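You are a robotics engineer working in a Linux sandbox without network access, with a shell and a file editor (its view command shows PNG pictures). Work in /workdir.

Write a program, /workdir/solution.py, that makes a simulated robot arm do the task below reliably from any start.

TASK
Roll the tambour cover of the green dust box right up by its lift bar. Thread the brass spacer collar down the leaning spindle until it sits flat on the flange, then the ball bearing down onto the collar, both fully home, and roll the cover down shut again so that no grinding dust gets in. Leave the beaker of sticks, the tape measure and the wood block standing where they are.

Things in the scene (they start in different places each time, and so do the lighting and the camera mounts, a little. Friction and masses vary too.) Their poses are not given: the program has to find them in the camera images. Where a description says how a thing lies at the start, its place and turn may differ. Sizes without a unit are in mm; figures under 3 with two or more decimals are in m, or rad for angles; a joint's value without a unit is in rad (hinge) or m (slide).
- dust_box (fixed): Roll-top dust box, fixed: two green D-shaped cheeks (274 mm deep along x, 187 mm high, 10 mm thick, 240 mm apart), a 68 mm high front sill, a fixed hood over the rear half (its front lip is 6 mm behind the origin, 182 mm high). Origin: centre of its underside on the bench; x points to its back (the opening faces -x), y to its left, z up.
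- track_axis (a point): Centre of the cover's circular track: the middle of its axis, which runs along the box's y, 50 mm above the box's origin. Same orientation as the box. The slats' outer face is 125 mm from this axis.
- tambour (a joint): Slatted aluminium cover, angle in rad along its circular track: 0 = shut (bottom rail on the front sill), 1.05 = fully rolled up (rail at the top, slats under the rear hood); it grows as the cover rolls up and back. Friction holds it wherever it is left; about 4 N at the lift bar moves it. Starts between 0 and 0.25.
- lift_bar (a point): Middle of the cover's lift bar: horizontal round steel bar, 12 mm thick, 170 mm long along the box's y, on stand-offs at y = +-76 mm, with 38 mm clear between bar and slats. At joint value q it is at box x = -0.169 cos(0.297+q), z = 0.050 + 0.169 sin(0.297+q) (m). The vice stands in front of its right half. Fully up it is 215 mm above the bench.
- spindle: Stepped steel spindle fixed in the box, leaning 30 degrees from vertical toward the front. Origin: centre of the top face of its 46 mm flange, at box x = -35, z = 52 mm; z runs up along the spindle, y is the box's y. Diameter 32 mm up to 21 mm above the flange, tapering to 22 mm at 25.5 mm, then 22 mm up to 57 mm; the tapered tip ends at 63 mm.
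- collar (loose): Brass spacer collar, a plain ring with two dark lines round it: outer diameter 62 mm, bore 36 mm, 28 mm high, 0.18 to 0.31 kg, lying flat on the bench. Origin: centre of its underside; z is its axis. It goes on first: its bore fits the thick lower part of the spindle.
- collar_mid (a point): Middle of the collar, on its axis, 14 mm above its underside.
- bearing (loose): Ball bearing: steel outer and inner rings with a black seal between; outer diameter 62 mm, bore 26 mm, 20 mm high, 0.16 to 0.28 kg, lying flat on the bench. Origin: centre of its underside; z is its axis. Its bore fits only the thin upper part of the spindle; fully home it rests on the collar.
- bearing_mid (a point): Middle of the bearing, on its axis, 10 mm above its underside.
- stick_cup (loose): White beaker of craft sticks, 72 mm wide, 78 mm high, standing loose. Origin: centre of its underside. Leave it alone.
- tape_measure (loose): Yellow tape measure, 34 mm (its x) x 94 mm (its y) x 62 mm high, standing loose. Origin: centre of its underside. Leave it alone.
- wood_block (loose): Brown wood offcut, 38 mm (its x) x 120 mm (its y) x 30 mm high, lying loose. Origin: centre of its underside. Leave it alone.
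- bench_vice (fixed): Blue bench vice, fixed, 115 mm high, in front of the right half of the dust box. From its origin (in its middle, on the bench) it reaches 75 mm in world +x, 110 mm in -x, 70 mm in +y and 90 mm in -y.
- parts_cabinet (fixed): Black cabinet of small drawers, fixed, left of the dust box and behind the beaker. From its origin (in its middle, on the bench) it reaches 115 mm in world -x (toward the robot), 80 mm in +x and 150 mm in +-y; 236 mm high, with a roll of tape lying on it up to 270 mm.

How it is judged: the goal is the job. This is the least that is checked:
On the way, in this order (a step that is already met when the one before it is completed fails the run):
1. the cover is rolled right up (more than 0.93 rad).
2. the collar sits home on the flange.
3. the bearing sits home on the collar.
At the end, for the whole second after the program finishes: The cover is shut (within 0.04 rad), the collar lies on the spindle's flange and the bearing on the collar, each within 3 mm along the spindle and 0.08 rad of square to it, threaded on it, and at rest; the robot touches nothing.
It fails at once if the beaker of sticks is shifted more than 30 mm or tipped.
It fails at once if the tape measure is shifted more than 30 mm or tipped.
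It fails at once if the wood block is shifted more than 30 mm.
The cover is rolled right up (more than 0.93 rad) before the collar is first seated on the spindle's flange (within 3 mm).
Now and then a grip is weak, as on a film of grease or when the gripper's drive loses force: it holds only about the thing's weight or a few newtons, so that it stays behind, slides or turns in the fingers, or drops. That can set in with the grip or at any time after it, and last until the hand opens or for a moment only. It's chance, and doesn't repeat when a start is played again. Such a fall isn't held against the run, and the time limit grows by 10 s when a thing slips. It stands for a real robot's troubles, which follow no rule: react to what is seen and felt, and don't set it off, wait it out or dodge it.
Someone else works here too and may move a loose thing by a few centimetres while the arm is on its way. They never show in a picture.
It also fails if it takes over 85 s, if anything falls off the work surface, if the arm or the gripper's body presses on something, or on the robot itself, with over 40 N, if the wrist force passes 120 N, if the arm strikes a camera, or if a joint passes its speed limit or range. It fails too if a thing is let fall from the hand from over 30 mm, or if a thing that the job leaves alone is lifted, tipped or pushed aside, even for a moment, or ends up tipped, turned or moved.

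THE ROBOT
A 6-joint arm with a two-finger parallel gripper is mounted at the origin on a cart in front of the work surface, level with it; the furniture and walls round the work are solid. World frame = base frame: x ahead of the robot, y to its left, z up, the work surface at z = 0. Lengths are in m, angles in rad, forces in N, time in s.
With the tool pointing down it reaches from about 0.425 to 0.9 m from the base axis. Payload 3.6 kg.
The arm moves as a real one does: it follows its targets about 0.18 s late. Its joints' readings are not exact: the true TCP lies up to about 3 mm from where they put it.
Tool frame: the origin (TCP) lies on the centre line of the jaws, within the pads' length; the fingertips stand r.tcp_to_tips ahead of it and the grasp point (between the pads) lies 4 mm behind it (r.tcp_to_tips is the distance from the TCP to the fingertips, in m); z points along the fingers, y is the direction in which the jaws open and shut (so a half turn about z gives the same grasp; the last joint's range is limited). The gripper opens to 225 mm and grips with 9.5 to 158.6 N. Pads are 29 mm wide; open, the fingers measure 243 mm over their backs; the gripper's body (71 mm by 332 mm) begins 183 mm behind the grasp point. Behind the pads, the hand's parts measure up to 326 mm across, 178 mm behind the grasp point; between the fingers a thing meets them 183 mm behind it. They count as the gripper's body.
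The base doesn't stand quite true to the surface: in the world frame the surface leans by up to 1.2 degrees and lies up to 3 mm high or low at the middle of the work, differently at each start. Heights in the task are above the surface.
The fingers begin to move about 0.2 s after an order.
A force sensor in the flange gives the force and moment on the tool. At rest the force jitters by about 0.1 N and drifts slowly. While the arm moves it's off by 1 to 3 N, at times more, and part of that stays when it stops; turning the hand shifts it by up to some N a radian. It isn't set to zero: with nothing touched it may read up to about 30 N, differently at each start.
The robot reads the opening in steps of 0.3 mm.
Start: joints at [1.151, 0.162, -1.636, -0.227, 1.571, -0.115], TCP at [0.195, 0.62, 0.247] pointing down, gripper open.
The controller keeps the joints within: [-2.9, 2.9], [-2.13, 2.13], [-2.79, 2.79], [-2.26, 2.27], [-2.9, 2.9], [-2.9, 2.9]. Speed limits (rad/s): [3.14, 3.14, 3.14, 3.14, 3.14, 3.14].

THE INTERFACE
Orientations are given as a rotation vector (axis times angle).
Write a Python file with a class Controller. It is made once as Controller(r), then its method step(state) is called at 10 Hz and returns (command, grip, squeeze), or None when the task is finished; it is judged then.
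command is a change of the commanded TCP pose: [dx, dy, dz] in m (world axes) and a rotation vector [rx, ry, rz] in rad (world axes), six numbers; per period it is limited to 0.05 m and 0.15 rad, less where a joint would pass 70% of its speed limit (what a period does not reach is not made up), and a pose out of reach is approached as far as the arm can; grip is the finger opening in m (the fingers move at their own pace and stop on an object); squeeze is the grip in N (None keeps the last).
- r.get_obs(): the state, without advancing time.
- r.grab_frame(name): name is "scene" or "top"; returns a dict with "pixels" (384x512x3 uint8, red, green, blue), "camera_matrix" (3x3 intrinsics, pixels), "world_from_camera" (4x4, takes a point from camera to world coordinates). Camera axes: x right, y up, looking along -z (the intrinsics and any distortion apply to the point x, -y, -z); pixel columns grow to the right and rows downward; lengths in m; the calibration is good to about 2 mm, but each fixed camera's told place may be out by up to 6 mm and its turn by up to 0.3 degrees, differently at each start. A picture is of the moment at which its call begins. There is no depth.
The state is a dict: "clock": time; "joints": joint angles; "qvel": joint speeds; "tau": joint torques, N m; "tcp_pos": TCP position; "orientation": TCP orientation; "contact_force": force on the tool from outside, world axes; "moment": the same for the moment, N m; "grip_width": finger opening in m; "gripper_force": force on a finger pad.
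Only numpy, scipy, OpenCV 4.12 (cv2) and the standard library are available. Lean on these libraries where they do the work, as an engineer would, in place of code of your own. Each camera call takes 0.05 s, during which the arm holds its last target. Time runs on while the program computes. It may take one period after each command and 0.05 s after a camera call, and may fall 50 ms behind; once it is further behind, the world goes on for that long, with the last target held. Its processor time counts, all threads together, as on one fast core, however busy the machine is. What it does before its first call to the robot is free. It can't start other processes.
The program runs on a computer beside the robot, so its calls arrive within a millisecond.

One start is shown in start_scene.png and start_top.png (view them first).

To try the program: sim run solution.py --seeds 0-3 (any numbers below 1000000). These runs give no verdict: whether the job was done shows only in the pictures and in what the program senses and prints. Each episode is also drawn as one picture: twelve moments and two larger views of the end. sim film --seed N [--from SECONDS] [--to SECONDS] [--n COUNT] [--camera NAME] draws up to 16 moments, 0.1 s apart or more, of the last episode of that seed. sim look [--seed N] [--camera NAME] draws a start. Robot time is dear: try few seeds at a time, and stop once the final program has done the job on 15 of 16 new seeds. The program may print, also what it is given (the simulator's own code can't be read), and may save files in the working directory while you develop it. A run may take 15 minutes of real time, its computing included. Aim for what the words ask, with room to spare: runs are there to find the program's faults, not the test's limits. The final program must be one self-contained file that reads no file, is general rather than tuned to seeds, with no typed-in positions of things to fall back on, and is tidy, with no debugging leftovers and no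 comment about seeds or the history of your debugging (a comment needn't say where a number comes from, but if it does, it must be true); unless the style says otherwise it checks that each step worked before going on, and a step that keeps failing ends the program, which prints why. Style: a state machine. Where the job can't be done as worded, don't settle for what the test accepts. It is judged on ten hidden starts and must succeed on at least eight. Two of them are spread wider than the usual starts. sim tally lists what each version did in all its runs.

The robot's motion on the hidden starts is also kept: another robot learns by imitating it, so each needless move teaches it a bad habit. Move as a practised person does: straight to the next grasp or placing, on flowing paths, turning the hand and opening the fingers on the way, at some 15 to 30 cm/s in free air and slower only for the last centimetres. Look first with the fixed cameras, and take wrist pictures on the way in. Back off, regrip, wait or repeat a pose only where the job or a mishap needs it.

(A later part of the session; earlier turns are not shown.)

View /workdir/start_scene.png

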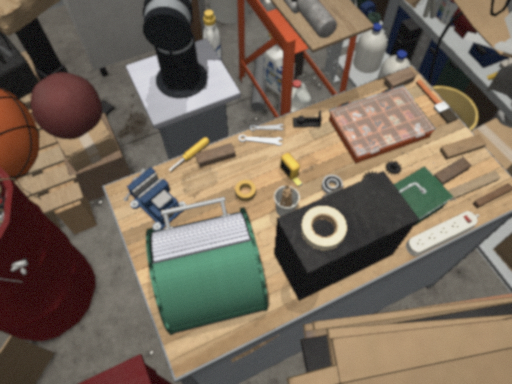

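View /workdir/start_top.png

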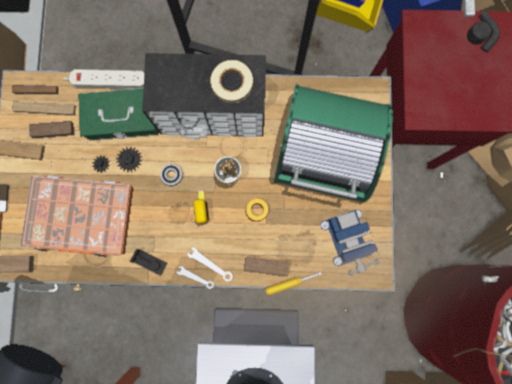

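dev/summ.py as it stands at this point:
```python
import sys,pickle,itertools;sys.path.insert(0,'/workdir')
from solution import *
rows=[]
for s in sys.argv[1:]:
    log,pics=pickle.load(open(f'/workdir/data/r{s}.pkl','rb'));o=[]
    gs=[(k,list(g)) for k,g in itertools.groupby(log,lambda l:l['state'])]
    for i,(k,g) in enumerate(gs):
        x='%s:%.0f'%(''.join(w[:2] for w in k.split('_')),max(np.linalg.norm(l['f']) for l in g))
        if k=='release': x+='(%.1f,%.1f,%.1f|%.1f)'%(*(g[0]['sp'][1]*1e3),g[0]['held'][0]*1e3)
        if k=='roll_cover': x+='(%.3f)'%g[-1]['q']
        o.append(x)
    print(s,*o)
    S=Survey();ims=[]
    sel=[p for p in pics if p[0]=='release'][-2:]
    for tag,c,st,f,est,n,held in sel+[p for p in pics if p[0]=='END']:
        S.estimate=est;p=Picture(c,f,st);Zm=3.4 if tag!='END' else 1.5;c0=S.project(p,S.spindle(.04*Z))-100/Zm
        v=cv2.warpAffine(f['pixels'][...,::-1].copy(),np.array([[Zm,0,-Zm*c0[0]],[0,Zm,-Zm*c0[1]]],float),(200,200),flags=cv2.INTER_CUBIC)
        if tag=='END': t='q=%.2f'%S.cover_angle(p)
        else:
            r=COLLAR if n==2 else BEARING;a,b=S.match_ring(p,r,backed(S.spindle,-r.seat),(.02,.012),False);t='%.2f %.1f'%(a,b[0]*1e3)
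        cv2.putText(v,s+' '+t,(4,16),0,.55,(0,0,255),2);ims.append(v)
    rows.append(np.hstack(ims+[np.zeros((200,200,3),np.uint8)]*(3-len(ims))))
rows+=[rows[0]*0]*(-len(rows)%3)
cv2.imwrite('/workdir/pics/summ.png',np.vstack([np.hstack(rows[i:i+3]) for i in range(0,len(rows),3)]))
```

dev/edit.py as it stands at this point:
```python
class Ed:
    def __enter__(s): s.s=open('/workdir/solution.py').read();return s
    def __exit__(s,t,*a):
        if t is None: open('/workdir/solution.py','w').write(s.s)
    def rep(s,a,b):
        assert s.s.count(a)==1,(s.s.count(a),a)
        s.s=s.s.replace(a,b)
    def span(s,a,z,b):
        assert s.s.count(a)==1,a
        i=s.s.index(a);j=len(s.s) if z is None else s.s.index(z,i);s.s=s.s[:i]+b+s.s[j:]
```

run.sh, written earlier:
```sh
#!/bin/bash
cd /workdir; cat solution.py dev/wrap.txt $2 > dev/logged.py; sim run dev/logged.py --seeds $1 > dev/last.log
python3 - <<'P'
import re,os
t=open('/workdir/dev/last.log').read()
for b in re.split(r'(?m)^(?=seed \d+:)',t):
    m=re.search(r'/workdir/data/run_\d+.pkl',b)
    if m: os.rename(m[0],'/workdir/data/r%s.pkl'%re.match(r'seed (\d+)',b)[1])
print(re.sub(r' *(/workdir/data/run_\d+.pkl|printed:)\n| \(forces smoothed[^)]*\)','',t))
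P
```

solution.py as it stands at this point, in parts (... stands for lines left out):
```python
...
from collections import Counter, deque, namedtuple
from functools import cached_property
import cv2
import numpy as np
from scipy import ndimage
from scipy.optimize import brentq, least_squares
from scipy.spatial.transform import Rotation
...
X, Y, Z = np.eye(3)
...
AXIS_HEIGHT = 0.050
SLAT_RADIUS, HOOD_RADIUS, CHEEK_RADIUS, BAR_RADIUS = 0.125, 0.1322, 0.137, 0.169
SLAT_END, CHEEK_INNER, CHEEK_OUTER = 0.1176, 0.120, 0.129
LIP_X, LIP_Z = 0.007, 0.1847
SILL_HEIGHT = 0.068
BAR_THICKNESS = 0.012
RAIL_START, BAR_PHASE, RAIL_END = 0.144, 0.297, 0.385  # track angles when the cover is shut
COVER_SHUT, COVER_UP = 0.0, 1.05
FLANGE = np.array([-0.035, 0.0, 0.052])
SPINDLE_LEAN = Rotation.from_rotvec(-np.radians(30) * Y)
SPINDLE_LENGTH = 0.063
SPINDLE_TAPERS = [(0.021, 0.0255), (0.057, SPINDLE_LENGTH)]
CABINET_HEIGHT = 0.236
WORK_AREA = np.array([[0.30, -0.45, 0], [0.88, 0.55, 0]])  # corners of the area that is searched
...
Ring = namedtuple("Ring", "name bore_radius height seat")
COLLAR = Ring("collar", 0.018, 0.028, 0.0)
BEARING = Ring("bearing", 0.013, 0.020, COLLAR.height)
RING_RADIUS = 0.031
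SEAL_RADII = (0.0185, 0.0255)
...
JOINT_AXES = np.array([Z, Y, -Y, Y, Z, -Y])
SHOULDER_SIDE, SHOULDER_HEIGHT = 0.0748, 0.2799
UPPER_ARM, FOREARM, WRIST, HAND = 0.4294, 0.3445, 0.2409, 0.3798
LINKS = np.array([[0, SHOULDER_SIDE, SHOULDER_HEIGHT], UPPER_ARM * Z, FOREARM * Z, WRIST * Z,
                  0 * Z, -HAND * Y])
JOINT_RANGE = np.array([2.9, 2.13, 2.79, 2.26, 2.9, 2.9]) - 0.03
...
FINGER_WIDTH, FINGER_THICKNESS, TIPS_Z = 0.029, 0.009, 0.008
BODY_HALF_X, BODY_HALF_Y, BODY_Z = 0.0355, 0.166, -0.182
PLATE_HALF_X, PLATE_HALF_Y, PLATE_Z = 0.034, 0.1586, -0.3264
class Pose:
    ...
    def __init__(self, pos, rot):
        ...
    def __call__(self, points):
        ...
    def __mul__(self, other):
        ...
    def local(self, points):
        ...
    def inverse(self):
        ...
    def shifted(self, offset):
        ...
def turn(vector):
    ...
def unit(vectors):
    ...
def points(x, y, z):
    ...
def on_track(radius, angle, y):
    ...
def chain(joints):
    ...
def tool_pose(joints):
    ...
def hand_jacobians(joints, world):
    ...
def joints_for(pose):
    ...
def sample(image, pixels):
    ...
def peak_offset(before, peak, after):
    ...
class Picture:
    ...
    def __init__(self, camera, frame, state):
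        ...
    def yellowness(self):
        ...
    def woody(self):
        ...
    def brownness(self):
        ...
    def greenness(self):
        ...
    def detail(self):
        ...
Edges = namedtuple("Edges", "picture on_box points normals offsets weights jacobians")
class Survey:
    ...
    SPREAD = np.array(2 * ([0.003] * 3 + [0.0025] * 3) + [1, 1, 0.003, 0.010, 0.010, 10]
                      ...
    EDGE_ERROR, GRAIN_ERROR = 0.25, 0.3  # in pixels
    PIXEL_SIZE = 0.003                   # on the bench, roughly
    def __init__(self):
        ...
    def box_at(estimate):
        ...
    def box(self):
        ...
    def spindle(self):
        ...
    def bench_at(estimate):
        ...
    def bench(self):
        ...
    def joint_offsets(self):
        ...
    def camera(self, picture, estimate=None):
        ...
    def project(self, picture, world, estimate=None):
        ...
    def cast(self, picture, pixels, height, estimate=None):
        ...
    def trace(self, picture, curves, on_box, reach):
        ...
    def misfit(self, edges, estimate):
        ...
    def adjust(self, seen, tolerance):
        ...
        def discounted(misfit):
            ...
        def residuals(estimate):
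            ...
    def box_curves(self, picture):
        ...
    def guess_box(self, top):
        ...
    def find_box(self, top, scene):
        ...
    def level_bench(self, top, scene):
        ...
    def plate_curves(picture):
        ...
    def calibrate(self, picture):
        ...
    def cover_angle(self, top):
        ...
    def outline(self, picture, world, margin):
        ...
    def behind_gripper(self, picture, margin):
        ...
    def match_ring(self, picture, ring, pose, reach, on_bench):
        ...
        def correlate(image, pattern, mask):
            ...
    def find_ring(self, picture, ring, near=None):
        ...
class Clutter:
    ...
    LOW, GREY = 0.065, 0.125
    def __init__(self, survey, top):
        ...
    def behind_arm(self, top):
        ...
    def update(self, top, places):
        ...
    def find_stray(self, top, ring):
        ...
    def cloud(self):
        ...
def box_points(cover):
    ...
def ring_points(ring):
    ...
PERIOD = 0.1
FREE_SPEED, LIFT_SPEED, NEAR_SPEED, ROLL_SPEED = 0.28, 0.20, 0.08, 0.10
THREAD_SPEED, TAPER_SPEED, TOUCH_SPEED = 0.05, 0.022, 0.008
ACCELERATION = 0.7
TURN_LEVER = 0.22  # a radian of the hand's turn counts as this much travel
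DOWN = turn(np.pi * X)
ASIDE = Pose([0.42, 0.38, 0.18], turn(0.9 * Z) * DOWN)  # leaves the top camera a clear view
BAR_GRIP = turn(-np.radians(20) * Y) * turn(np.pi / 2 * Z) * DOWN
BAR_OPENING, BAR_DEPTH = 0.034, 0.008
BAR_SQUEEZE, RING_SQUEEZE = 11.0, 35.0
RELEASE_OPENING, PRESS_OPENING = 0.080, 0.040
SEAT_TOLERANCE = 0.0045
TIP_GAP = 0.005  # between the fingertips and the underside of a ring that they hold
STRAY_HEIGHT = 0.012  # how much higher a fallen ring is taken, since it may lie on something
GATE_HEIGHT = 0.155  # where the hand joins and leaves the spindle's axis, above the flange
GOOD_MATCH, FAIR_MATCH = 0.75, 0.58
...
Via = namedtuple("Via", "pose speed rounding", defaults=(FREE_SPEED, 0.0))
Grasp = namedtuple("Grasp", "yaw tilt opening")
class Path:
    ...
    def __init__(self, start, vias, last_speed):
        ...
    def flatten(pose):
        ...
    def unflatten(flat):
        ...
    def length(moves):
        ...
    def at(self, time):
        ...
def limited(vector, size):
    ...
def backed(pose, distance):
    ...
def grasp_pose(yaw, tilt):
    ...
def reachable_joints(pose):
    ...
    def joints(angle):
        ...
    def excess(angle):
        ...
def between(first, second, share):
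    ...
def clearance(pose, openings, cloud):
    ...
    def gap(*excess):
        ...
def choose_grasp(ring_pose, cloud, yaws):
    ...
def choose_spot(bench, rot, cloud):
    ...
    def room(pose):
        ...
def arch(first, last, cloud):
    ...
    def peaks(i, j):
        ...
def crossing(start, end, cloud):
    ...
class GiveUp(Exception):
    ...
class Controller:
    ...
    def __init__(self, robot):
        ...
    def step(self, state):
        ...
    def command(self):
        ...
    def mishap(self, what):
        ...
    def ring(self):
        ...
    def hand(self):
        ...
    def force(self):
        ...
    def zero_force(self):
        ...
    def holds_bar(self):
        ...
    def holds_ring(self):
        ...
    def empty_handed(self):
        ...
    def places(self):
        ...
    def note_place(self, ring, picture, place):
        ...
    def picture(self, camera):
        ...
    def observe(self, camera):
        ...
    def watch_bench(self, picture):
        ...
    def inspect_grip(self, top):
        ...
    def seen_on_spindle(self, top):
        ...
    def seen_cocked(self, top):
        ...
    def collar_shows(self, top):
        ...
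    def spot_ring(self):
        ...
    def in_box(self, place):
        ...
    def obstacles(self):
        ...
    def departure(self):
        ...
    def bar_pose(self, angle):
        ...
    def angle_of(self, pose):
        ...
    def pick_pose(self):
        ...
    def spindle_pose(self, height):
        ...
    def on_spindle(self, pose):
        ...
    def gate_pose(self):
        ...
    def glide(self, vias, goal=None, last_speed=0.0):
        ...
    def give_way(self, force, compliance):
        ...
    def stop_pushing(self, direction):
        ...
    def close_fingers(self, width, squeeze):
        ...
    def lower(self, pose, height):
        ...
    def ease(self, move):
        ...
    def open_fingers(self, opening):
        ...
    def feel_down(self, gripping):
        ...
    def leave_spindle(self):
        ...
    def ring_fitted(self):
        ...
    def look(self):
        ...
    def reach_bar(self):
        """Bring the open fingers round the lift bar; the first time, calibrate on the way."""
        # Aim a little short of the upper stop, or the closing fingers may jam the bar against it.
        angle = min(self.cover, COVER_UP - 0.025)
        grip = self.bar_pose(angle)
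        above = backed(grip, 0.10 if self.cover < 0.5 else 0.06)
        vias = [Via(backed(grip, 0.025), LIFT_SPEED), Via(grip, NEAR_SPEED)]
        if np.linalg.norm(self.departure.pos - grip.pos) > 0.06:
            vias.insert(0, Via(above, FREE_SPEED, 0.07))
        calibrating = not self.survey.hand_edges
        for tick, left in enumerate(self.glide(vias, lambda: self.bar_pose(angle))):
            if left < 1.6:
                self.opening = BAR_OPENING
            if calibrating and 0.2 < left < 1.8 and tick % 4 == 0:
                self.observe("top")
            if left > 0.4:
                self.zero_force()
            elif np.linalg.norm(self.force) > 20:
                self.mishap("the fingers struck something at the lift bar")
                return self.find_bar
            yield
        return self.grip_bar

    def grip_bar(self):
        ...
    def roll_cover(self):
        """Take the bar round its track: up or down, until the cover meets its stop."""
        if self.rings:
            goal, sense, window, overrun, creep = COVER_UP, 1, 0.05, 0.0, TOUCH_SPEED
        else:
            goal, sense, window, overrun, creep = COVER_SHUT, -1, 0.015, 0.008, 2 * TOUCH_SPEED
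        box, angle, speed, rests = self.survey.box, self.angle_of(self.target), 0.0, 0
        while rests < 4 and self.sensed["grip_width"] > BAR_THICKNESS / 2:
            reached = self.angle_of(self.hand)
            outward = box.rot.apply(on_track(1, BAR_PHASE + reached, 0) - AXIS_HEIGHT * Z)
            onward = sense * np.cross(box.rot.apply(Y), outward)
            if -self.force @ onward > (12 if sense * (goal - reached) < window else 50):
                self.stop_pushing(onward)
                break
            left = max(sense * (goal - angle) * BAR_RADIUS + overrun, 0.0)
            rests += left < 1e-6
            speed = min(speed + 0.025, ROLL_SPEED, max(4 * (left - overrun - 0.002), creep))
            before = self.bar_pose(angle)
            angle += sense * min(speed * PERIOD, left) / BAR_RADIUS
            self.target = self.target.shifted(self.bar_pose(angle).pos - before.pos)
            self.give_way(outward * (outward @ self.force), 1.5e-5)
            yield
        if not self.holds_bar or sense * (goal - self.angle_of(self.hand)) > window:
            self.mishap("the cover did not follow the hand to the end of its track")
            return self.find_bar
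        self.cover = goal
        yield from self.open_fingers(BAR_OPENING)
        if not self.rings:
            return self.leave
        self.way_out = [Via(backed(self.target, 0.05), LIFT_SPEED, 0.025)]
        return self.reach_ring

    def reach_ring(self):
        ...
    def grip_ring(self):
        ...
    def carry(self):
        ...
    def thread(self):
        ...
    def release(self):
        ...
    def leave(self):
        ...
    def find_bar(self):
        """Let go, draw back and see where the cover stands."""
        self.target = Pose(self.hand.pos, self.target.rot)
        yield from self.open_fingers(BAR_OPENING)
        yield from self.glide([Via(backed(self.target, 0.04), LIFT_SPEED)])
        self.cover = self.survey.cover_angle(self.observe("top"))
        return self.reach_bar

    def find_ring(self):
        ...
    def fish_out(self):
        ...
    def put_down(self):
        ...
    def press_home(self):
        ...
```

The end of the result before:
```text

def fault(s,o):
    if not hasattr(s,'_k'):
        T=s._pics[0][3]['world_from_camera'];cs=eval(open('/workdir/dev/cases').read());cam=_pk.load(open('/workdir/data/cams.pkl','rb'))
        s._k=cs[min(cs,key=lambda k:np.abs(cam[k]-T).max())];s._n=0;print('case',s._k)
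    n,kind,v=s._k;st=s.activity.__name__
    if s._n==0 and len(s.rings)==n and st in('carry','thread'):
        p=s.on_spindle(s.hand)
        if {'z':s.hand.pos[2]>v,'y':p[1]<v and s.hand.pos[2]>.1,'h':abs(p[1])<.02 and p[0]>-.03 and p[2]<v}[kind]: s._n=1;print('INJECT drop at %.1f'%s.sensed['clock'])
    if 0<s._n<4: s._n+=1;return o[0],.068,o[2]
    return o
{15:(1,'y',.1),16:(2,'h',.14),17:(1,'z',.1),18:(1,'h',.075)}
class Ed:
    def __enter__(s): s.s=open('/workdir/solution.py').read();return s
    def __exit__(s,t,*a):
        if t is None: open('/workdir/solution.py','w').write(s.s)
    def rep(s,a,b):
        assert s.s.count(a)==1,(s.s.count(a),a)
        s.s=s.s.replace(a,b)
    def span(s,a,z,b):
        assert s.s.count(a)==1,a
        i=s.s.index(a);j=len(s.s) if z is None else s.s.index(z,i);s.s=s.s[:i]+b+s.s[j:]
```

```bash
cd /workdir && cat > dev/bar.txt <<'E'
def fault(s,o):
    if not hasattr(s,'_n'): s._n={0:0,2:0}
    n=len(s.rings)
    if s.activity.__name__=='roll_cover':
        q=s.angle_of(s.hand)
        if s._n[n]==0 and (q>.3 if n else q<.6): s._n[n]=1;print('INJECT at %.1f'%s.sensed['clock'])
        if 0<s._n[n]<100: s._n[n]+=1;return o[0],.04,o[2]
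    elif s._n.get(n): s._n[n]=100
    return o
E
dev/run.sh 20-21 dev/bar.txt; python3 dev/summ.py 20 21
```

```text
seed 20: ran (45.11 s, 0.16 s of it while the program computed)
  peaks: {'wrist_N': 37.76, 'joint_speed': 0.44}; upsets: ['collar was moved 26 mm at 2.4 s']
    INJECT at 6.0
    8.2 s: the cover did not follow the hand to the end of its track
    12.3 s: the collar was moved
    INJECT at 35.3
    37.5 s: the cover did not follow the hand to the end of its track
    38.6 s: the fingers struck something at the lift bar
    Done: the collar and the bearing are home and the cover is shut.
    pics 31 wall 25 of 81
seed 21: ran (44.39 s, 0.19 s of it while the program computed)
  peaks: {'wrist_N': 36.43, 'joint_speed': 0.46}
    INJECT at 5.6
    7.8 s: the cover did not follow the hand to the end of its track
    INJECT at 35.1
    37.3 s: the cover did not follow the hand to the end of its track
    38.3 s: the fingers struck something at the lift bar
    Done: the collar and the bearing are home and the cover is shut.
    pics 30 wall 25 of 79
seed 20 drawn, picture: /workdir/pics/film_62_20.png
seed 21 drawn, picture: /workdir/pics/film_62_21.png
2 run

20 reba:4 grba:31 roco:33(1.033) fiba:6 reba:5 grba:5 roco:23(1.033) reri:3 grri:3 ca:6 th:2 re:13(0.5,0.3,1.3|1.1) reri:4 grri:2 ca:6 th:1 re:14(0.6,0.2,29.9|1.0) reba:4 grba:4 roco:25(-0.037) fiba:36 reba:10 fiba:35 reba:4 grba:43 roco:31(-0.033) le:5
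21 reba:3 grba:32 roco:32(1.035) fiba:4 reba:3 grba:3 roco:21(1.032) reri:3 grri:2 ca:9 th:1 re:12(0.5,-0.1,3.8|0.7) reri:3 grri:2 ca:7 th:2 re:12(0.6,0.1,29.1|0.5) reba:4 grba:3 roco:25(-0.036) fiba:37 reba:3 fiba:33 reba:4 grba:32 roco:20(-0.026) le:5
```

```bash
cd /workdir && cat dev/show.py; python3 - <<'P'
import pickle,numpy as np
np.set_printoptions(precision=1,suppress=True,linewidth=150)
from solution import *
log,pics=pickle.load(open('data/r21.pkl','rb'))
S=Survey()
for l in log:
    t=l['st']['clock']
    if 36.5<t<44.5 or 3.5<t<5.8:
        S.estimate=l['est'];h=tool_pose(np.array(l['st']['joints'])+l['off'])
        print('%.1f'%t,l['state'],'q %.3f cover %.3f w %.1f'%(l['q'],l['cover'],l['st']['grip_width']*1e3),S.box.local(h.pos)*1e3,S.box.rot.inv().apply(l['f']))
P
```

```bash
cd /workdir && sim film --seed 21 --from 36.5 --to 42.5 --n 12
```

```text
import sys,pickle,numpy as np
np.set_printoptions(precision=1,suppress=True,linewidth=220,floatmode='fixed',sign=' ')
log,pics=pickle.load(open(f'/workdir/data/r{sys.argv[1]}.pkl','rb'));sel=sys.argv[2].split(',') if len(sys.argv)>2 else [];prev=None
t0,t1=map(float,sys.argv[3:5]) if len(sys.argv)>3 else (0,999)
for l in log:
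    st=l['st']
    if (l['state']!=prev or l['state'] in sel or 'all' in sel) and t0<=st['clock']<=t1:
        print('%.2f %-10s'%(st['clock'],l['state']),l['tp']*1e3,'err',(st['tcp_pos']-l['sent'])*1e3,'F',l['f'],'w %.1f g %.0f cpu %.0f'%(st['grip_width']*1e3,st['gripper_force'],l['cpu']*1e3),*(['q %.3f/%.3f'%(l['q'],l['cover'])] if 'bar' in l['state'] or 'cover' in l['state'] or l['sp'] is None else [l['sp'][0]*1e3,l['sp'][1]*1e3]))
    prev=l['state']
3.5 reach_bar q 0.366 cover 0.145 w 34.1 [-212.4   31.4  210.5] [-0.6  0.2  0.1]
3.6 reach_bar q 0.385 cover 0.145 w 34.1 [-194.2   16.6  202.4] [ 1.3 -1.9  0.9]
3.8 reach_bar q 0.369 cover 0.145 w 34.1 [-176.     4.1  183.1] [ 1.6 -2.1  0.1]
3.9 reach_bar q 0.342 cover 0.145 w 34.1 [-168.     1.1  169.3] [ 0.4 -0.9  0.2]
4.0 reach_bar q 0.303 cover 0.145 w 34.1 [-162.1   -0.6  155.4] [ 1.2  0.1 -0.1]
4.1 reach_bar q 0.268 cover 0.145 w 34.1 [-157.9   -1.5  144.3] [ 1.3 -1.8 -0.1]
4.2 reach_bar q 0.237 cover 0.145 w 34.1 [-154.6   -1.8  135.6] [ 1.6 -0.7 -0.5]
4.3 grip_bar q 0.209 cover 0.145 w 34.1 [-151.8   -1.9  128.2] [ 1.9 -0.3 -0.5]
4.4 grip_bar q 0.185 cover 0.145 w 34.1 [-150.2   -1.3  122.5] [ 1.2 -0.3 -0.6]
4.5 grip_bar q 0.167 cover 0.145 w 34.1 [-149.8   -0.6  118.9] [ 2.1 -0.4  0.1]
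4.6 grip_bar q 0.158 cover 0.145 w 25.8 [-149.7   -0.3  117.2] [ 1.3 -0.1 -0.1]
4.7 grip_bar q 0.147 cover 0.145 w 16.6 [-150.8   -0.2  115.5] [-28.8  -1.3  12.8]
4.8 grip_bar q 0.140 cover 0.145 w 15.8 [-151.5   -0.2  114.6] [-27.1  -2.2  14.1]
4.9 roll_cover q 0.137 cover 0.145 w 15.2 [-152.    -0.2  114.3] [-27.4  -2.4  13.9]
5.0 roll_cover q 0.134 cover 0.145 w 14.7 [-152.4   -0.1  113.8] [-26.6  -2.8  13.6]
5.1 roll_cover q 0.132 cover 0.145 w 13.6 [-152.9   -0.1  113.7] [-25.7  -2.8  12.6]
5.2 roll_cover q 0.134 cover 0.145 w 11.6 [-153.8   -0.1  114.4] [  8.2  -3.  -10.1]
5.3 roll_cover q 0.169 cover 0.145 w 11.6 [-151.1   -0.1  119.8] [-4.4 -0.5 -3.5]
5.4 roll_cover q 0.218 cover 0.145 w 11.6 [-147.    -0.1  127.1] [-22.2   2.1   8.8]
5.5 roll_cover q 0.271 cover 0.145 w 12.2 [-142.    -0.1  134.7] [-28.2   4.4  13.8]
5.6 roll_cover q 0.334 cover 0.145 w 11.6 [-135.4   -0.3  143.4] [-2.   1.7 -0.9]
5.7 roll_cover q 0.395 cover 0.145 w 11.6 [-128.7   -0.3  151.4] [-9.   4.2  3.8]
5.8 roll_cover q 0.454 cover 0.145 w 11.6 [-121.9   -0.5  158.8] [-8.   3.3  4.2]
36.5 roll_cover q 0.012 cover 1.050 w 39.9 [-159.1    0.2   94.2] [-0.2  0.7  0.5]
36.6 roll_cover q 0.003 cover 1.050 w 39.9 [-159.6    0.2   92.6] [-0.7  0.7  0.7]
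36.7 roll_cover q -0.007 cover 1.050 w 39.9 [-160.     0.2   91.1] [-0.3  0.2  0.3]
36.8 roll_cover q -0.016 cover 1.050 w 39.9 [-160.4    0.2   89.5] [-0.3  0.5  0.4]
36.9 roll_cover q -0.026 cover 1.050 w 39.9 [-160.9    0.2   88. ] [ 0.1 -0.  -0.3]
37.0 roll_cover q -0.032 cover 1.050 w 39.9 [-161.2    0.3   86.9] [-0.2  0.2 -0.1]
37.1 roll_cover q -0.035 cover 1.050 w 39.9 [-161.3    0.3   86.5] [-0.2  0.1  0.4]
37.2 roll_cover q -0.036 cover 1.050 w 39.9 [-161.3    0.3   86.3] [-0.2  0.1  0.4]
37.3 find_bar q -0.036 cover 1.050 w 39.9 [-161.3    0.3   86.3] [-0.1 -0.   0.2]
37.4 find_bar q -0.036 cover 1.050 w 39.9 [-161.3    0.3   86.3] [-0.1  0.   0.3]
37.5 find_bar q -0.036 cover 1.050 w 39.9 [-161.4    0.3   86.3] [-0.2  0.1  0.1]
37.6 find_bar q -0.030 cover 1.050 w 38.8 [-161.9    0.3   87.6] [ 28.8   0.1 -18.6]
37.7 find_bar q -0.009 cover 1.050 w 42.4 [-165.6    0.4   92.3] [ 29.2   0.2 -18.7]
37.8 find_bar q 0.027 cover 1.050 w 56.5 [-170.9    0.5  100.7] [ 30.2  -0.9 -21. ]
37.9 reach_bar q 0.062 cover 0.205 w 77.8 [-174.9    0.6  109.2] [-1.6  0.5  0.2]
38.1 reach_bar q 0.099 cover 0.205 w 67.0 [-176.7    0.6  117.4] [-1.   0.3  2.7]
38.2 reach_bar q 0.115 cover 0.205 w 57.6 [-175.6    0.5  120.4] [-0.8  0.   0.8]
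38.3 find_bar q 0.146 cover 0.205 w 42.1 [-171.8    0.3  125.2] [-28.1  -0.2  16.4]
38.4 find_bar q 0.179 cover 0.205 w 34.9 [-167.4    0.1  130.1] [-24.8   0.2  20. ]
38.5 find_bar q 0.186 cover 0.205 w 34.1 [-167.     0.1  131.5] [-27.1   0.4  16.8]
38.6 find_bar q 0.174 cover 0.205 w 34.1 [-169.9    0.2  130.5] [-27.8   0.2  10. ]
38.7 find_bar q 0.193 cover 0.205 w 34.1 [-172.7    0.2  136. ] [-25.7   0.5  16.1]
38.8 find_bar q 0.201 cover 0.205 w 34.1 [-180.3    0.4  142. ] [-28.1  -0.2  14.5]
38.9 reach_bar q 0.224 cover 0.135 w 34.1 [-184.8    0.5  150.2] [-1.1 -0.5  1.5]
39.0 reach_bar q 0.251 cover 0.135 w 34.1 [-186.9    0.5  158.2] [ 0.   0.6 -0.1]
39.1 reach_bar q 0.270 cover 0.135 w 34.1 [-186.7    0.4  163.1] [-0.1 -0.4 -1.2]
39.2 reach_bar q 0.299 cover 0.135 w 34.1 [-185.7    0.3  170.4] [0.9 0.3 0.3]
39.3 reach_bar q 0.331 cover 0.135 w 34.1 [-183.7    0.2  178. ] [-1.3  0.2  1.1]
39.4 reach_bar q 0.355 cover 0.135 w 34.1 [-180.1    0.   182.1] [-0.2 -0.3  4.3]
39.5 reach_bar q 0.350 cover 0.135 w 34.1 [-175.4   -0.1  177.2] [-0.8 -0.5 -2.5]
39.6 reach_bar q 0.349 cover 0.135 w 34.1 [-165.8   -0.4  169.5] [ 2.9 -1.   1.5]
39.7 reach_bar q 0.312 cover 0.135 w 34.1 [-160.    -0.5  156.1] [ 2.5 -0.5 -1.9]
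39.8 reach_bar q 0.275 cover 0.135 w 34.1 [-156.    -0.5  144.7] [ 1.4 -1.2 -2. ]
39.9 reach_bar q 0.243 cover 0.135 w 34.1 [-152.6   -0.5  135.7] [ 0.9 -0.1 -2. ]
40.0 grip_bar q 0.214 cover 0.135 w 34.1 [-149.8   -0.5  128. ] [ 1.3 -0.7 -2.1]
40.1 grip_bar q 0.187 cover 0.135 w 34.1 [-148.5   -0.6  122. ] [ 0.7 -0.8 -2.2]
40.2 grip_bar q 0.164 cover 0.135 w 34.1 [-149.    -0.5  117.9] [ 0.5 -0.9 -2.6]
40.3 grip_bar q 0.152 cover 0.135 w 25.8 [-149.5   -0.4  115.9] [ 1.8 -0.8 -2.5]
40.4 grip_bar q 0.144 cover 0.135 w 13.0 [-150.2   -0.4  114.7] [-28.7  -2.5  13.3]
40.5 grip_bar q 0.135 cover 0.135 w 11.6 [-151.4   -0.3  113.5] [-15.3  -5.3   6.6]
40.6 roll_cover q 0.134 cover 0.135 w 11.6 [-151.5   -0.3  113.4] [-9.4 -5.5  3.8]
40.7 roll_cover q 0.133 cover 0.135 w 11.6 [-151.7   -0.3  113.3] [ 0.4 -5.6 -2.6]
40.8 roll_cover q 0.132 cover 0.135 w 11.6 [-151.7   -0.3  113.2] [ 2.  -6.1 -0.2]
40.9 roll_cover q 0.116 cover 0.135 w 11.6 [-152.8   -0.3  110.6] [ 0.7 -8.4 -0.1]
41.0 roll_cover q 0.090 cover 0.135 w 11.6 [-154.6   -0.3  106.5] [ 0.3 -7.6  0.4]
41.1 roll_cover q 0.067 cover 0.135 w 11.6 [-156.    -0.2  102.9] [ 0.6 -7.3 -0.2]
41.2 roll_cover q 0.050 cover 0.135 w 11.6 [-157.    -0.2  100.3] [ 0.5 -6.1 -0.3]
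41.3 roll_cover q 0.038 cover 0.135 w 11.6 [-157.6   -0.1   98.4] [ 1.8 -6.3 -0.3]
41.4 roll_cover q 0.028 cover 0.135 w 11.6 [-158.2   -0.    96.7] [ 1.6 -5.1 -0.6]
41.5 roll_cover q 0.018 cover 0.135 w 11.6 [-158.6   -0.    95.2] [ 1.6 -6.3 -0.5]
41.6 roll_cover q 0.009 cover 0.135 w 11.6 [-159.2    0.    93.6] [ 1.3 -4.9  0. ]
41.7 roll_cover q -0.002 cover 0.135 w 11.6 [-159.7    0.1   91.9] [ 2.2 -4.8 -0.2]
41.8 roll_cover q -0.006 cover 0.000 w 11.6 [-159.7    0.1   91.1] [-9.6 -3.7 17.6]
41.9 roll_cover q -0.008 cover 0.000 w 11.6 [-159.5    0.2   90.7] [-8.7 -0.2 16.9]
42.0 roll_cover q -0.009 cover 0.000 w 11.6 [-159.8    0.2   90.7] [14.7 -0.6 10.4]
42.1 roll_cover q -0.026 cover 0.000 w 19.9 [-162.4    0.3   88.3] [ 0.5 -0.2 -3.4]
42.2 leave q -0.033 cover 0.000 w 31.3 [-163.7    0.4   87.4] [ 1.2 -0.  -1.9]
42.3 leave q -0.023 cover 0.000 w 33.8 [-163.     0.3   89. ] [ 1.3  0.2 -2.7]
42.4 leave q -0.001 cover 0.000 w 34.1 [-162.7    0.3   92.9] [ 0.9  0.6 -3. ]
42.5 leave q 0.037 cover 0.000 w 34.1 [-164.3    0.2  100.5] [ 0.9 -0.4 -4.5]
42.6 leave q 0.093 cover 0.000 w 34.1 [-168.2    0.3  112.8] [ 1.7 -0.3 -3.9]
42.7 leave q 0.156 cover 0.000 w 34.1 [-173.2    0.3  128.1] [ 1.8 -0.8 -1.8]
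42.8 leave q 0.207 cover 0.000 w 34.1 [-177.9    0.3  142. ] [ 1.8 -0.1 -0.9]
42.9 leave q 0.236 cover 0.000 w 34.1 [-181.3    0.4  151.1] [-0.2  0.5 -0.5]
43.0 leave q 0.249 cover 0.000 w 34.1 [-183.1    0.6  155.5] [ 1.1  0.1 -1.7]
```

```text
picture: /workdir/pics/part_2_21.png
```

```bash
cd /workdir/dev && python3 - <<'P'
from edit import Ed
with Ed() as e:
    e.rep('''        yield from self.open_fingers(BAR_OPENING)
        yield from self.glide([Via(backed(self.target, 0.04), LIFT_SPEED)])
        self.cover''','''        yield from self.open_fingers(max(BAR_OPENING, self.sensed["grip_width"] + 0.014))
        yield from self.glide([Via(backed(self.target, 0.06), LIFT_SPEED)])
        yield
        self.cover''')
    e.rep('''        if np.linalg.norm(self.departure.pos - grip.pos) > 0.06:
            vias.insert(0, Via(above, FREE_SPEED, 0.07))
''','''        if np.hypot(*grip.local(self.departure.pos)[:2]) > 0.03:
            vias.insert(0, Via(above, FREE_SPEED, 0.07))
''')
P
cd ..; dev/run.sh 20-21 dev/bar.txt; python3 dev/summ.py 20 21
```

```text
seed 20: ran (44.1 s, 0.3 s of it while the program computed)
  peaks: {'wrist_N': 34.04, 'joint_speed': 0.43}; upsets: ['collar was moved 26 mm at 2.6 s']
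    INJECT at 6.1
    8.3 s: the cover did not follow the hand to the end of its track
    13.1 s: the collar was moved
    INJECT at 36.0
    38.2 s: the cover did not follow the hand to the end of its track
    Done: the collar and the bearing are home and the cover is shut.
    pics 30 wall 21 of 80
seed 21: ran (44.15 s, 0.1 s of it while the program computed)
  peaks: {'wrist_N': 31.94, 'joint_speed': 0.46}
    INJECT at 5.9
    8.1 s: the cover did not follow the hand to the end of its track
    INJECT at 36.0
    38.1 s: the cover did not follow the hand to the end of its track
    Done: the collar and the bearing are home and the cover is shut.
    pics 29 wall 20 of 82
seed 20 drawn, picture: /workdir/pics/film_64_20.png
seed 21 drawn, picture: /workdir/pics/film_64_21.png
2 run

20 reba:3 grba:32 roco:34(1.035) fiba:5 reba:4 grba:10 roco:25(1.032) reri:3 grri:4 ca:8 th:2 re:11(0.4,0.3,1.2|1.2) reri:3 grri:2 ca:7 th:2 re:12(0.5,0.3,29.8|1.0) reba:4 grba:5 roco:26(-0.037) fiba:3 reba:2 grba:39 roco:31(-0.030) le:4
21 reba:2 grba:32 roco:31(1.030) fiba:5 reba:4 grba:3 roco:22(1.033) reri:4 grri:1 ca:7 th:1 re:12(0.5,-0.5,3.8|0.5) reri:3 grri:2 ca:7 th:1 re:11(0.5,0.1,29.0|0.4) reba:4 grba:3 roco:28(-0.036) fiba:4 reba:3 grba:29 roco:23(-0.028) le:3
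```

```bash
cd /workdir && md5sum solution.py && sim run solution.py --seeds 100-107 | tee dev/final1.log
```

```text
62efd3018b44614156a44f437f82d793  solution.py
seed 100: ran (35.91 s, 0.11 s of it while the program computed)
  peaks (forces smoothed over 0.04 s; joint_speed as a share of its limit): {'wrist_N': 30.44, 'joint_speed': 0.4}
  printed:
    Done: the collar and the bearing are home and the cover is shut.
seed 101: ran (35.71 s, 0.16 s of it while the program computed)
  peaks (forces smoothed over 0.04 s; joint_speed as a share of its limit): {'wrist_N': 34.21, 'joint_speed': 0.54}
  printed:
    Done: the collar and the bearing are home and the cover is shut.
seed 102: ran (36.44 s, 0.14 s of it while the program computed)
  peaks (forces smoothed over 0.04 s; joint_speed as a share of its limit): {'wrist_N': 33.21, 'joint_speed': 0.53}; upsets: ['collar was moved 26 mm at 9.2 s']
  printed:
    9.3 s: the collar was moved
    Done: the collar and the bearing are home and the cover is shut.
seed 103: ran (44.11 s, 0.11 s of it while the program computed)
  peaks (forces smoothed over 0.04 s; joint_speed as a share of its limit): {'wrist_N': 27.33, 'joint_speed': 0.37}; upsets: ['collar was moved 18 mm at 2.4 s']
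  printed:
    8.2 s: the collar was moved
    12.6 s: the collar slipped from the fingers
    Done: the collar and the bearing are home and the cover is shut.
seed 104: ran (34.86 s, 0.16 s of it while the program computed)
  peaks (forces smoothed over 0.04 s; joint_speed as a share of its limit): {'wrist_N': 33.37, 'joint_speed': 0.49}
  printed:
    Done: the collar and the bearing are home and the cover is shut.
seed 105: ran (36.39 s, 0.14 s of it while the program computed)
  peaks (forces smoothed over 0.04 s; joint_speed as a share of its limit): {'wrist_N': 32.28, 'joint_speed': 0.47}; upsets: ['collar was moved 29 mm at 9.7 s']
  printed:
    9.9 s: the collar was moved
    Done: the collar and the bearing are home and the cover is shut.
seed 106: ran (36.32 s, 0.17 s of it while the program computed)
  peaks (forces smoothed over 0.04 s; joint_speed as a share of its limit): {'wrist_N': 33.88, 'joint_speed': 0.53}
  printed:
    Done: the collar and the bearing are home and the cover is shut.
seed 107: ran (34.83 s, 0.13 s of it while the program computed)
  peaks (forces smoothed over 0.04 s; joint_speed as a share of its limit): {'wrist_N': 31.9, 'joint_speed': 0.53}
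  printed:
    Done: the collar and the bearing are home and the cover is shut.
seed 100 drawn, picture: /workdir/pics/film_72_100.png
seed 101 drawn, picture: /workdir/pics/film_72_101.png
seed 102 drawn, picture: /workdir/pics/film_72_102.png
seed 103 drawn, picture: /workdir/pics/film_72_103.png
seed 104 drawn, picture: /workdir/pics/film_72_104.png
seed 105 drawn, picture: /workdir/pics/film_72_105.png
seed 106 drawn, picture: /workdir/pics/film_72_106.png
seed 107 drawn, picture: /workdir/pics/film_72_107.png
8 run
```

```bash
cd /workdir && sim run solution.py --seeds 108-115 | tee dev/final2.log | sed 's/ (forces smoothed[^)]*)//'
```

View /workdir/pics/film_72_103.png

```text
seed 108: ran (35.44 s, 0.14 s of it while the program computed)
  peaks: {'wrist_N': 32.8, 'joint_speed': 0.48}; upsets: ['collar was moved 27 mm at 2.2 s']
  printed:
    8.3 s: the collar was moved
    Done: the collar and the bearing are home and the cover is shut.
seed 109: ran (38.01 s, 0.16 s of it while the program computed)
  peaks: {'wrist_N': 33.39, 'joint_speed': 0.48}
  printed:
    21.2 s: the bearing slipped from the fingers
    Done: the collar and the bearing are home and the cover is shut.
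seed 110: ran (35.38 s, 0.13 s of it while the program computed)
  peaks: {'wrist_N': 33.44, 'joint_speed': 0.5}
  printed:
    Done: the collar and the bearing are home and the cover is shut.
seed 111: ran (35.57 s, 0.32 s of it while the program computed)
  peaks: {'wrist_N': 29.55, 'joint_speed': 0.49}
  printed:
    Done: the collar and the bearing are home and the cover is shut.
seed 112: ran (33.98 s, 0.13 s of it while the program computed)
  peaks: {'wrist_N': 32.54, 'joint_speed': 0.52}
  printed:
    Done: the collar and the bearing are home and the cover is shut.
seed 113: ran (36.92 s, 0.17 s of it while the program computed)
  peaks: {'wrist_N': 32.67, 'joint_speed': 0.51}
  printed:
    Done: the collar and the bearing are home and the cover is shut.
seed 114: ran (35.02 s, 0.17 s of it while the program computed)
  peaks: {'wrist_N': 31.2, 'joint_speed': 0.48}
  printed:
    Done: the collar and the bearing are home and the cover is shut.
seed 115: ran (39.04 s, 0.14 s of it while the program computed)
  peaks: {'wrist_N': 30.95, 'joint_speed': 0.61}
  printed:
    22.6 s: the bearing slipped from the fingers
    Done: the collar and the bearing are home and the cover is shut.
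seed 108 drawn, picture: /workdir/pics/film_80_108.png
seed 109 drawn, picture: /workdir/pics/film_80_109.png
seed 110 drawn, picture: /workdir/pics/film_80_110.png
seed 111 drawn, picture: /workdir/pics/film_80_111.png
seed 112 drawn, picture: /workdir/pics/film_80_112.png
seed 113 drawn, picture: /workdir/pics/film_80_113.png
seed 114 drawn, picture: /workdir/pics/film_80_114.png
seed 115 drawn, picture: /workdir/pics/film_80_115.png
8 run
```

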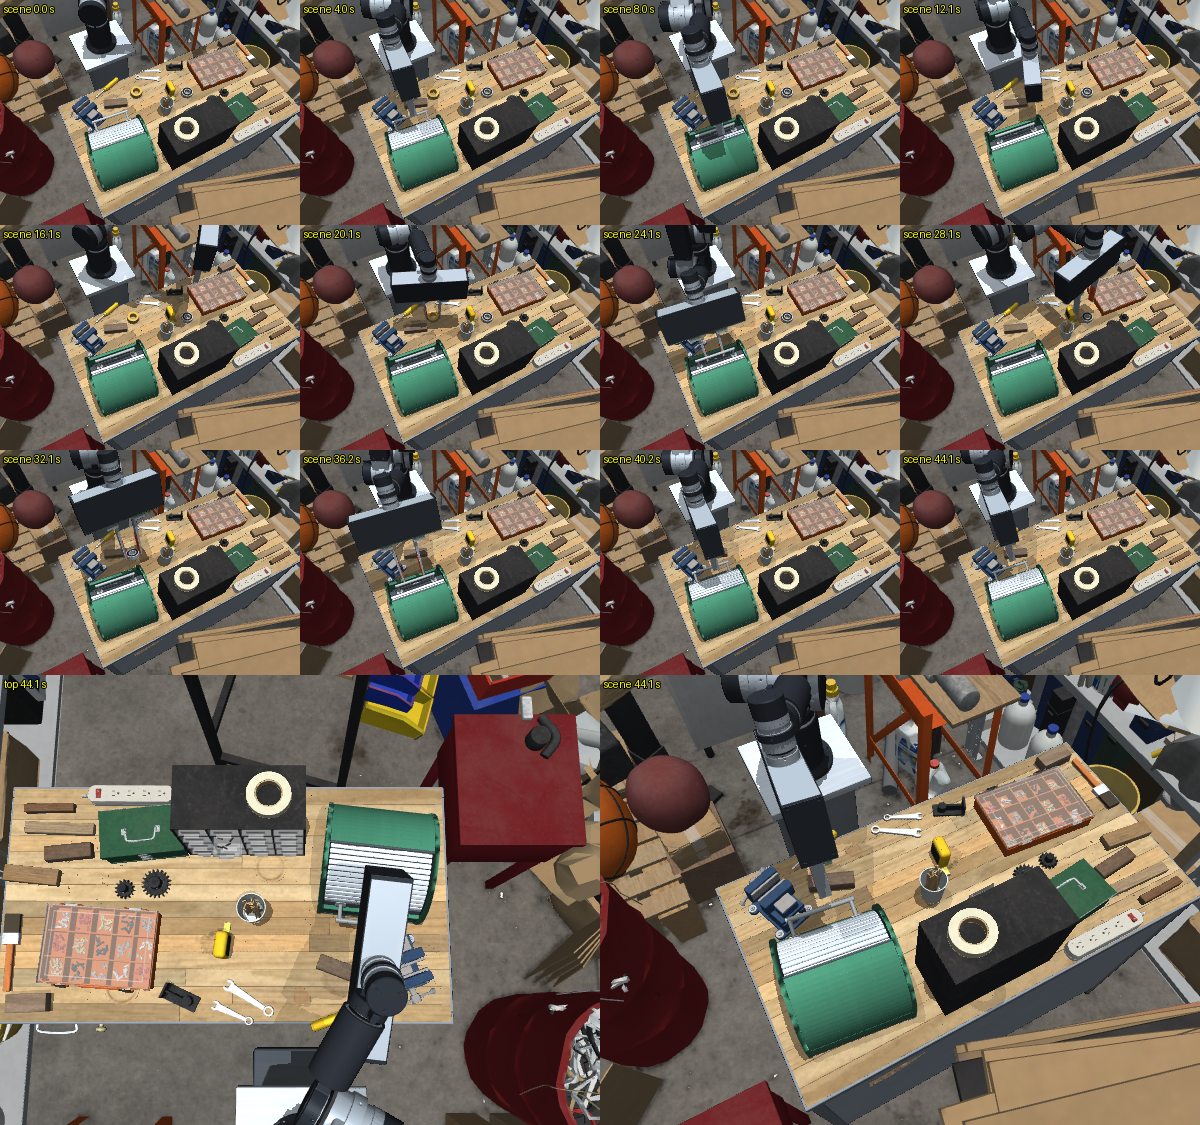

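```bash
cd /workdir && sim tally | tail -4; sim film --seed 100 --from 28.4 --to 31.4 --n 4 --camera top; python3 -c "
import cv2,glob,os
f=max(glob.glob('pics/part_*'),key=os.path.getmtime);print(f,cv2.imread(f).shape);import shutil;shutil.copy(f,'pics/v.png')"
```

View /workdir/pics/v.png

```text
version 10, dev/logged.py: 4 runs, on seeds 15-18; peak wrist force 33 N, highest fall 105 mm, largest shift of a thing to be left alone 0 mm
version 11, dev/logged.py: 2 runs, on seeds 20-21; peak wrist force 38 N, highest fall 0 mm, largest shift of a thing to be left alone 0 mm
version 12, dev/logged.py: 2 runs, on seeds 20-21; peak wrist force 34 N, highest fall 0 mm, largest shift of a thing to be left alone 0 mm
version 13, solution.py as it stands: 16 runs, on seeds 100-115; peak wrist force 34 N, highest fall 0 mm, largest shift of a thing to be left alone 0 mm
picture: /workdir/pics/part_3_100.png
pics/part_3_100.png (900, 1200, 3)
```

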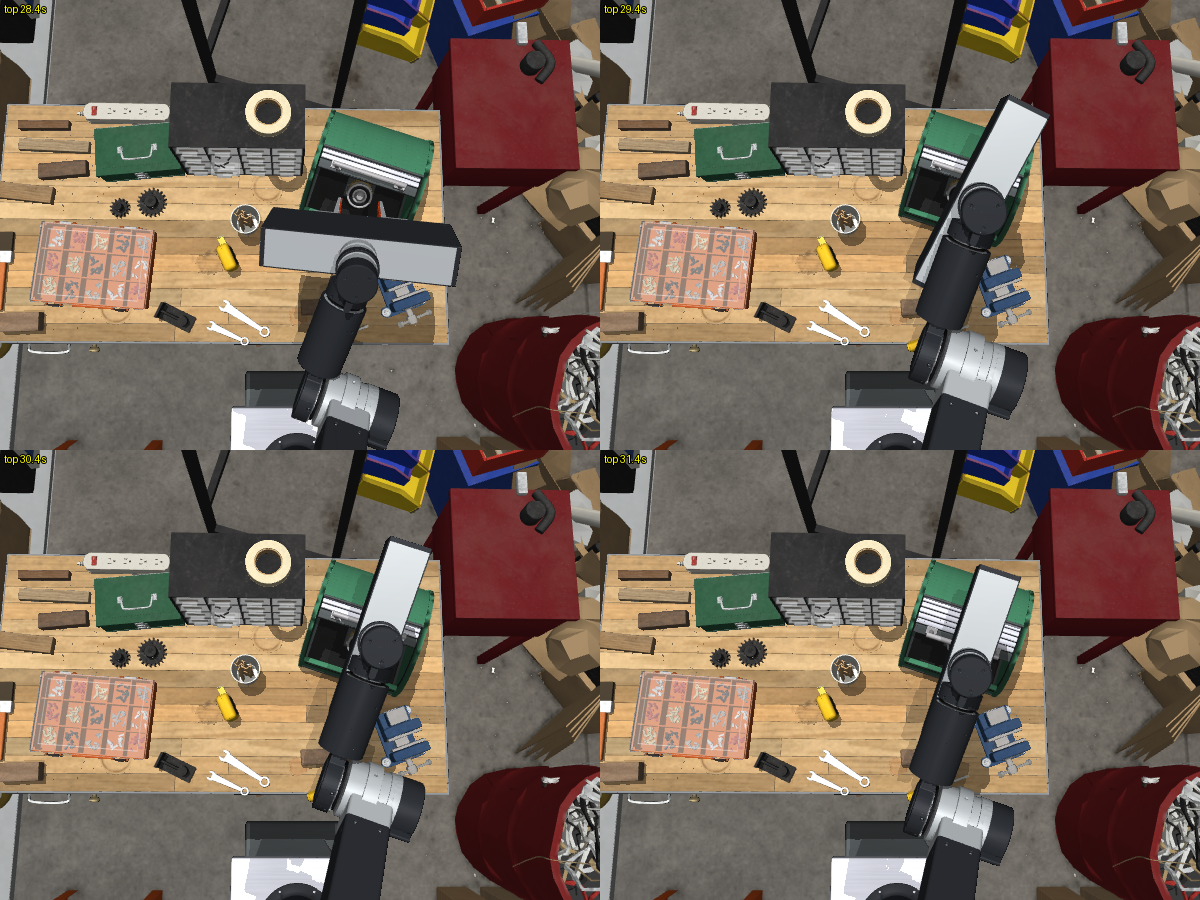

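```bash
cd /workdir && cat > dev/ends.py <<'P'
import re,subprocess,cv2,numpy as np
t=open('dev/final1.log').read()+open('dev/final2.log').read()
tiles=[]
for s,T in re.findall(r'seed (\d+): ran \(([\d.]+)',t):
    T=float(T)
    o=subprocess.run(f'sim film --seed {s} --from {T-22.8:.1f} --to {T:.1f} --n 4 --camera top',shell=True,capture_output=True,text=True).stdout
    im=cv2.imread(re.search(r'/workdir\S+png',o)[0]);a,b=im[450:,:600],im[450:,600:]
    f=b.astype(int);g=((f[...,1]>f[...,2]*1.25+5)&(f[...,1]>f[...,0]*1.1));g[:,:260]=0;g[:70]=0;g[330:]=0
    ys,xs=np.nonzero(g);cx=(np.percentile(xs,.5)+np.percentile(xs,99.5))/2;cy=np.percentile(ys,1)+78
    Z=2.1;row=[]
    for v in (a,b):
        v=cv2.warpAffine(v,np.array([[Z,0,150-Z*cx],[0,Z,130-Z*cy]]),(300,260),flags=cv2.INTER_CUBIC)
        v=np.uint8(255*(v/255.)**.75);cv2.putText(v,s,(4,18),0,.6,(0,0,255),2);row.append(v)
    tiles.append(np.hstack(row))
for k in (0,1):
    cv2.imwrite(f'pics/ends{k}.png',np.vstack([np.hstack(tiles[8*k+i:8*k+i+2]) for i in range(0,8,2)]))
P
python3 dev/ends.py
```

View /workdir/pics/ends0.png

View /workdir/pics/ends1.png

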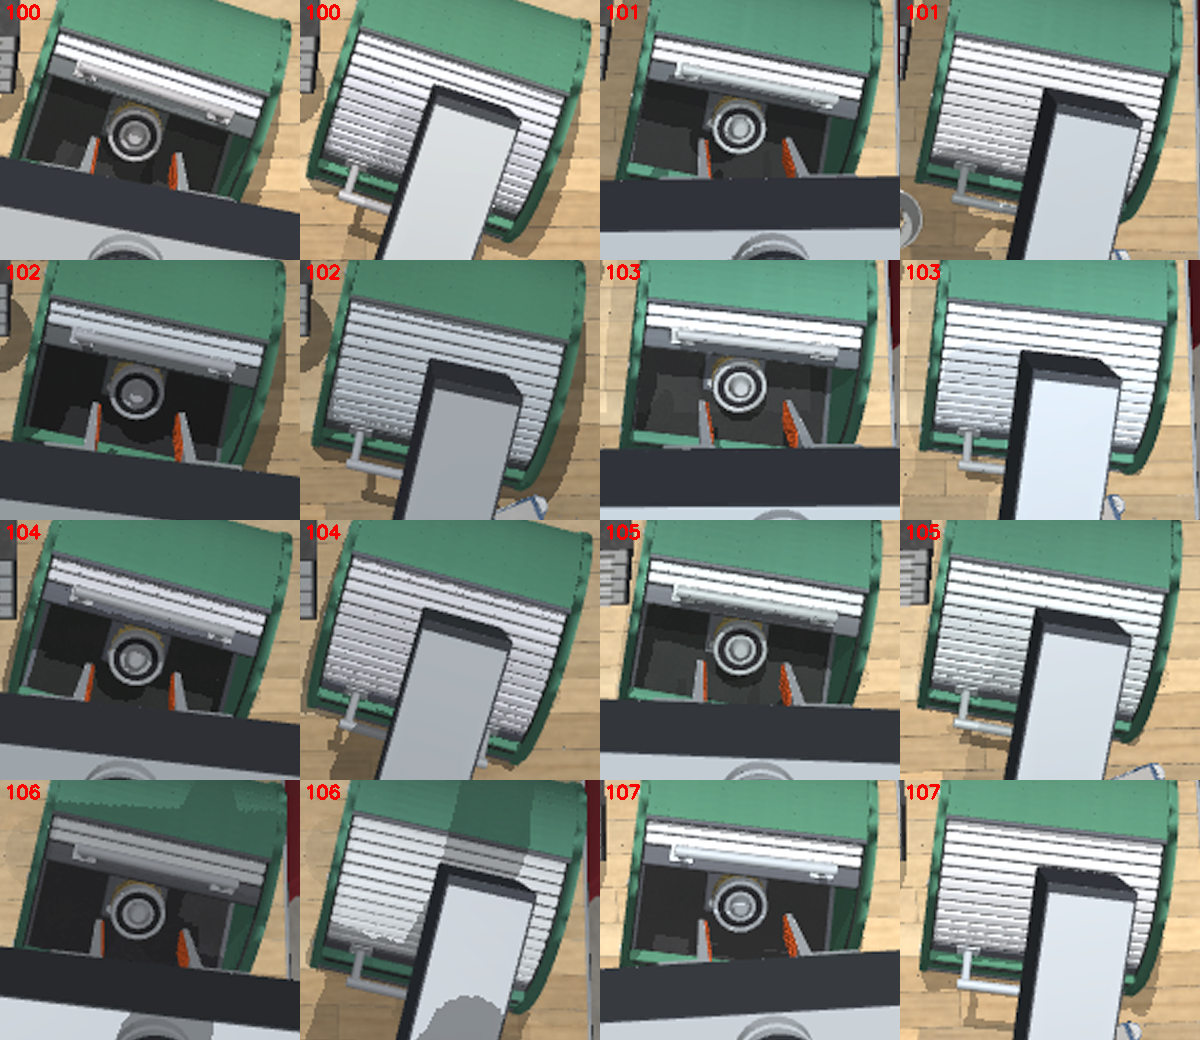

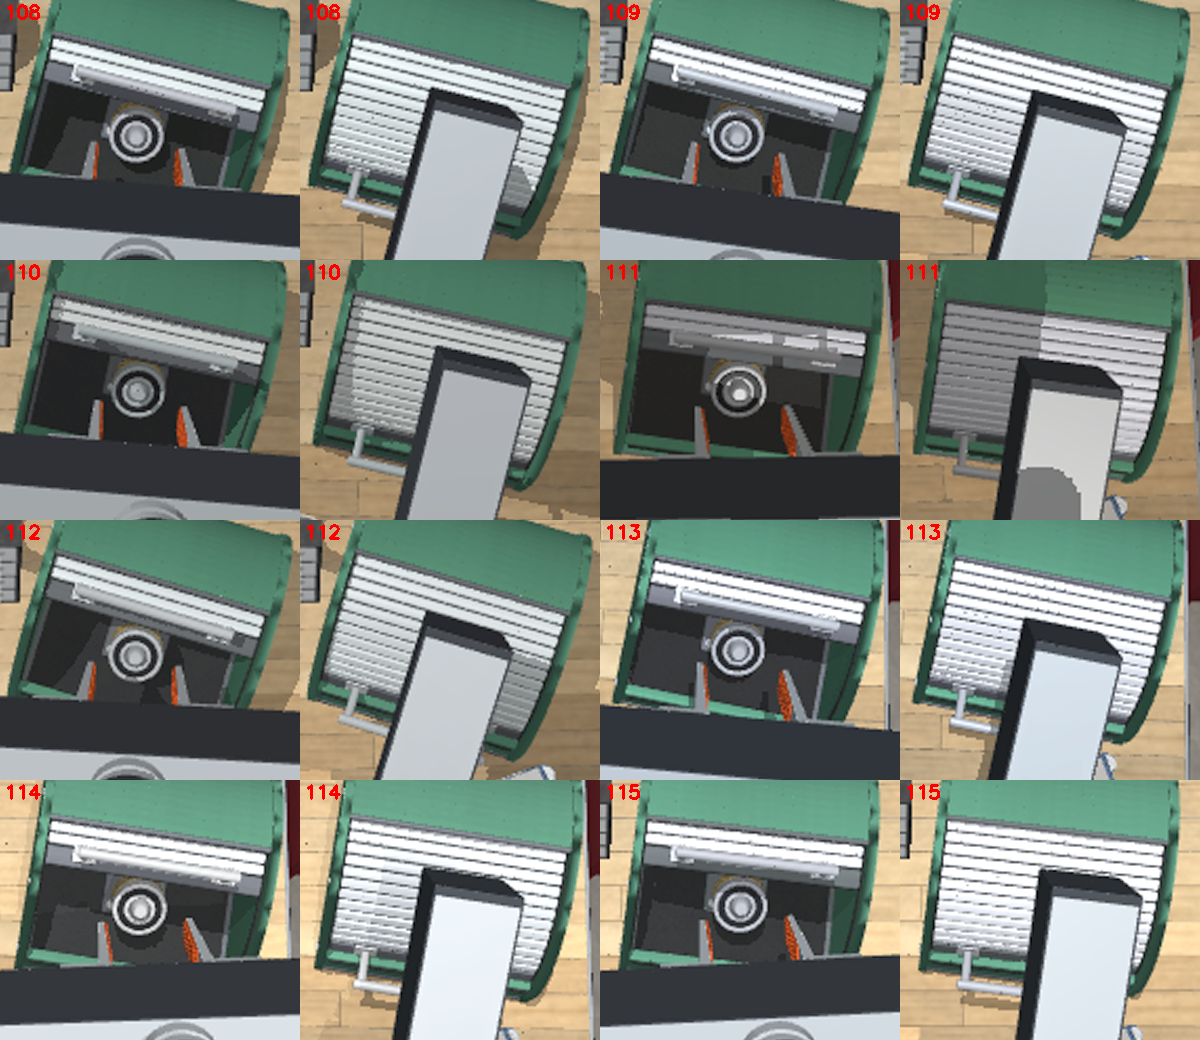

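```bash
cd /workdir && md5sum solution.py && grep -nEi "seed|debug|todo|pickle|[^_]open\(|imwrite|np\.load" solution.py; grep -n "print(" solution.py; grep -c "was moved [0-9]" dev/final1.log dev/final2.log
```

```text
62efd3018b44614156a44f437f82d793  solution.py
848:                    print("Done: the collar and the bearing are home and the cover is shut.")
852:                print(f"Stopped: {reason}.")
866:        print(f"{self.sensed['clock']:.1f} s: {what}")
dev/final1.log:3
dev/final2.log:1
```

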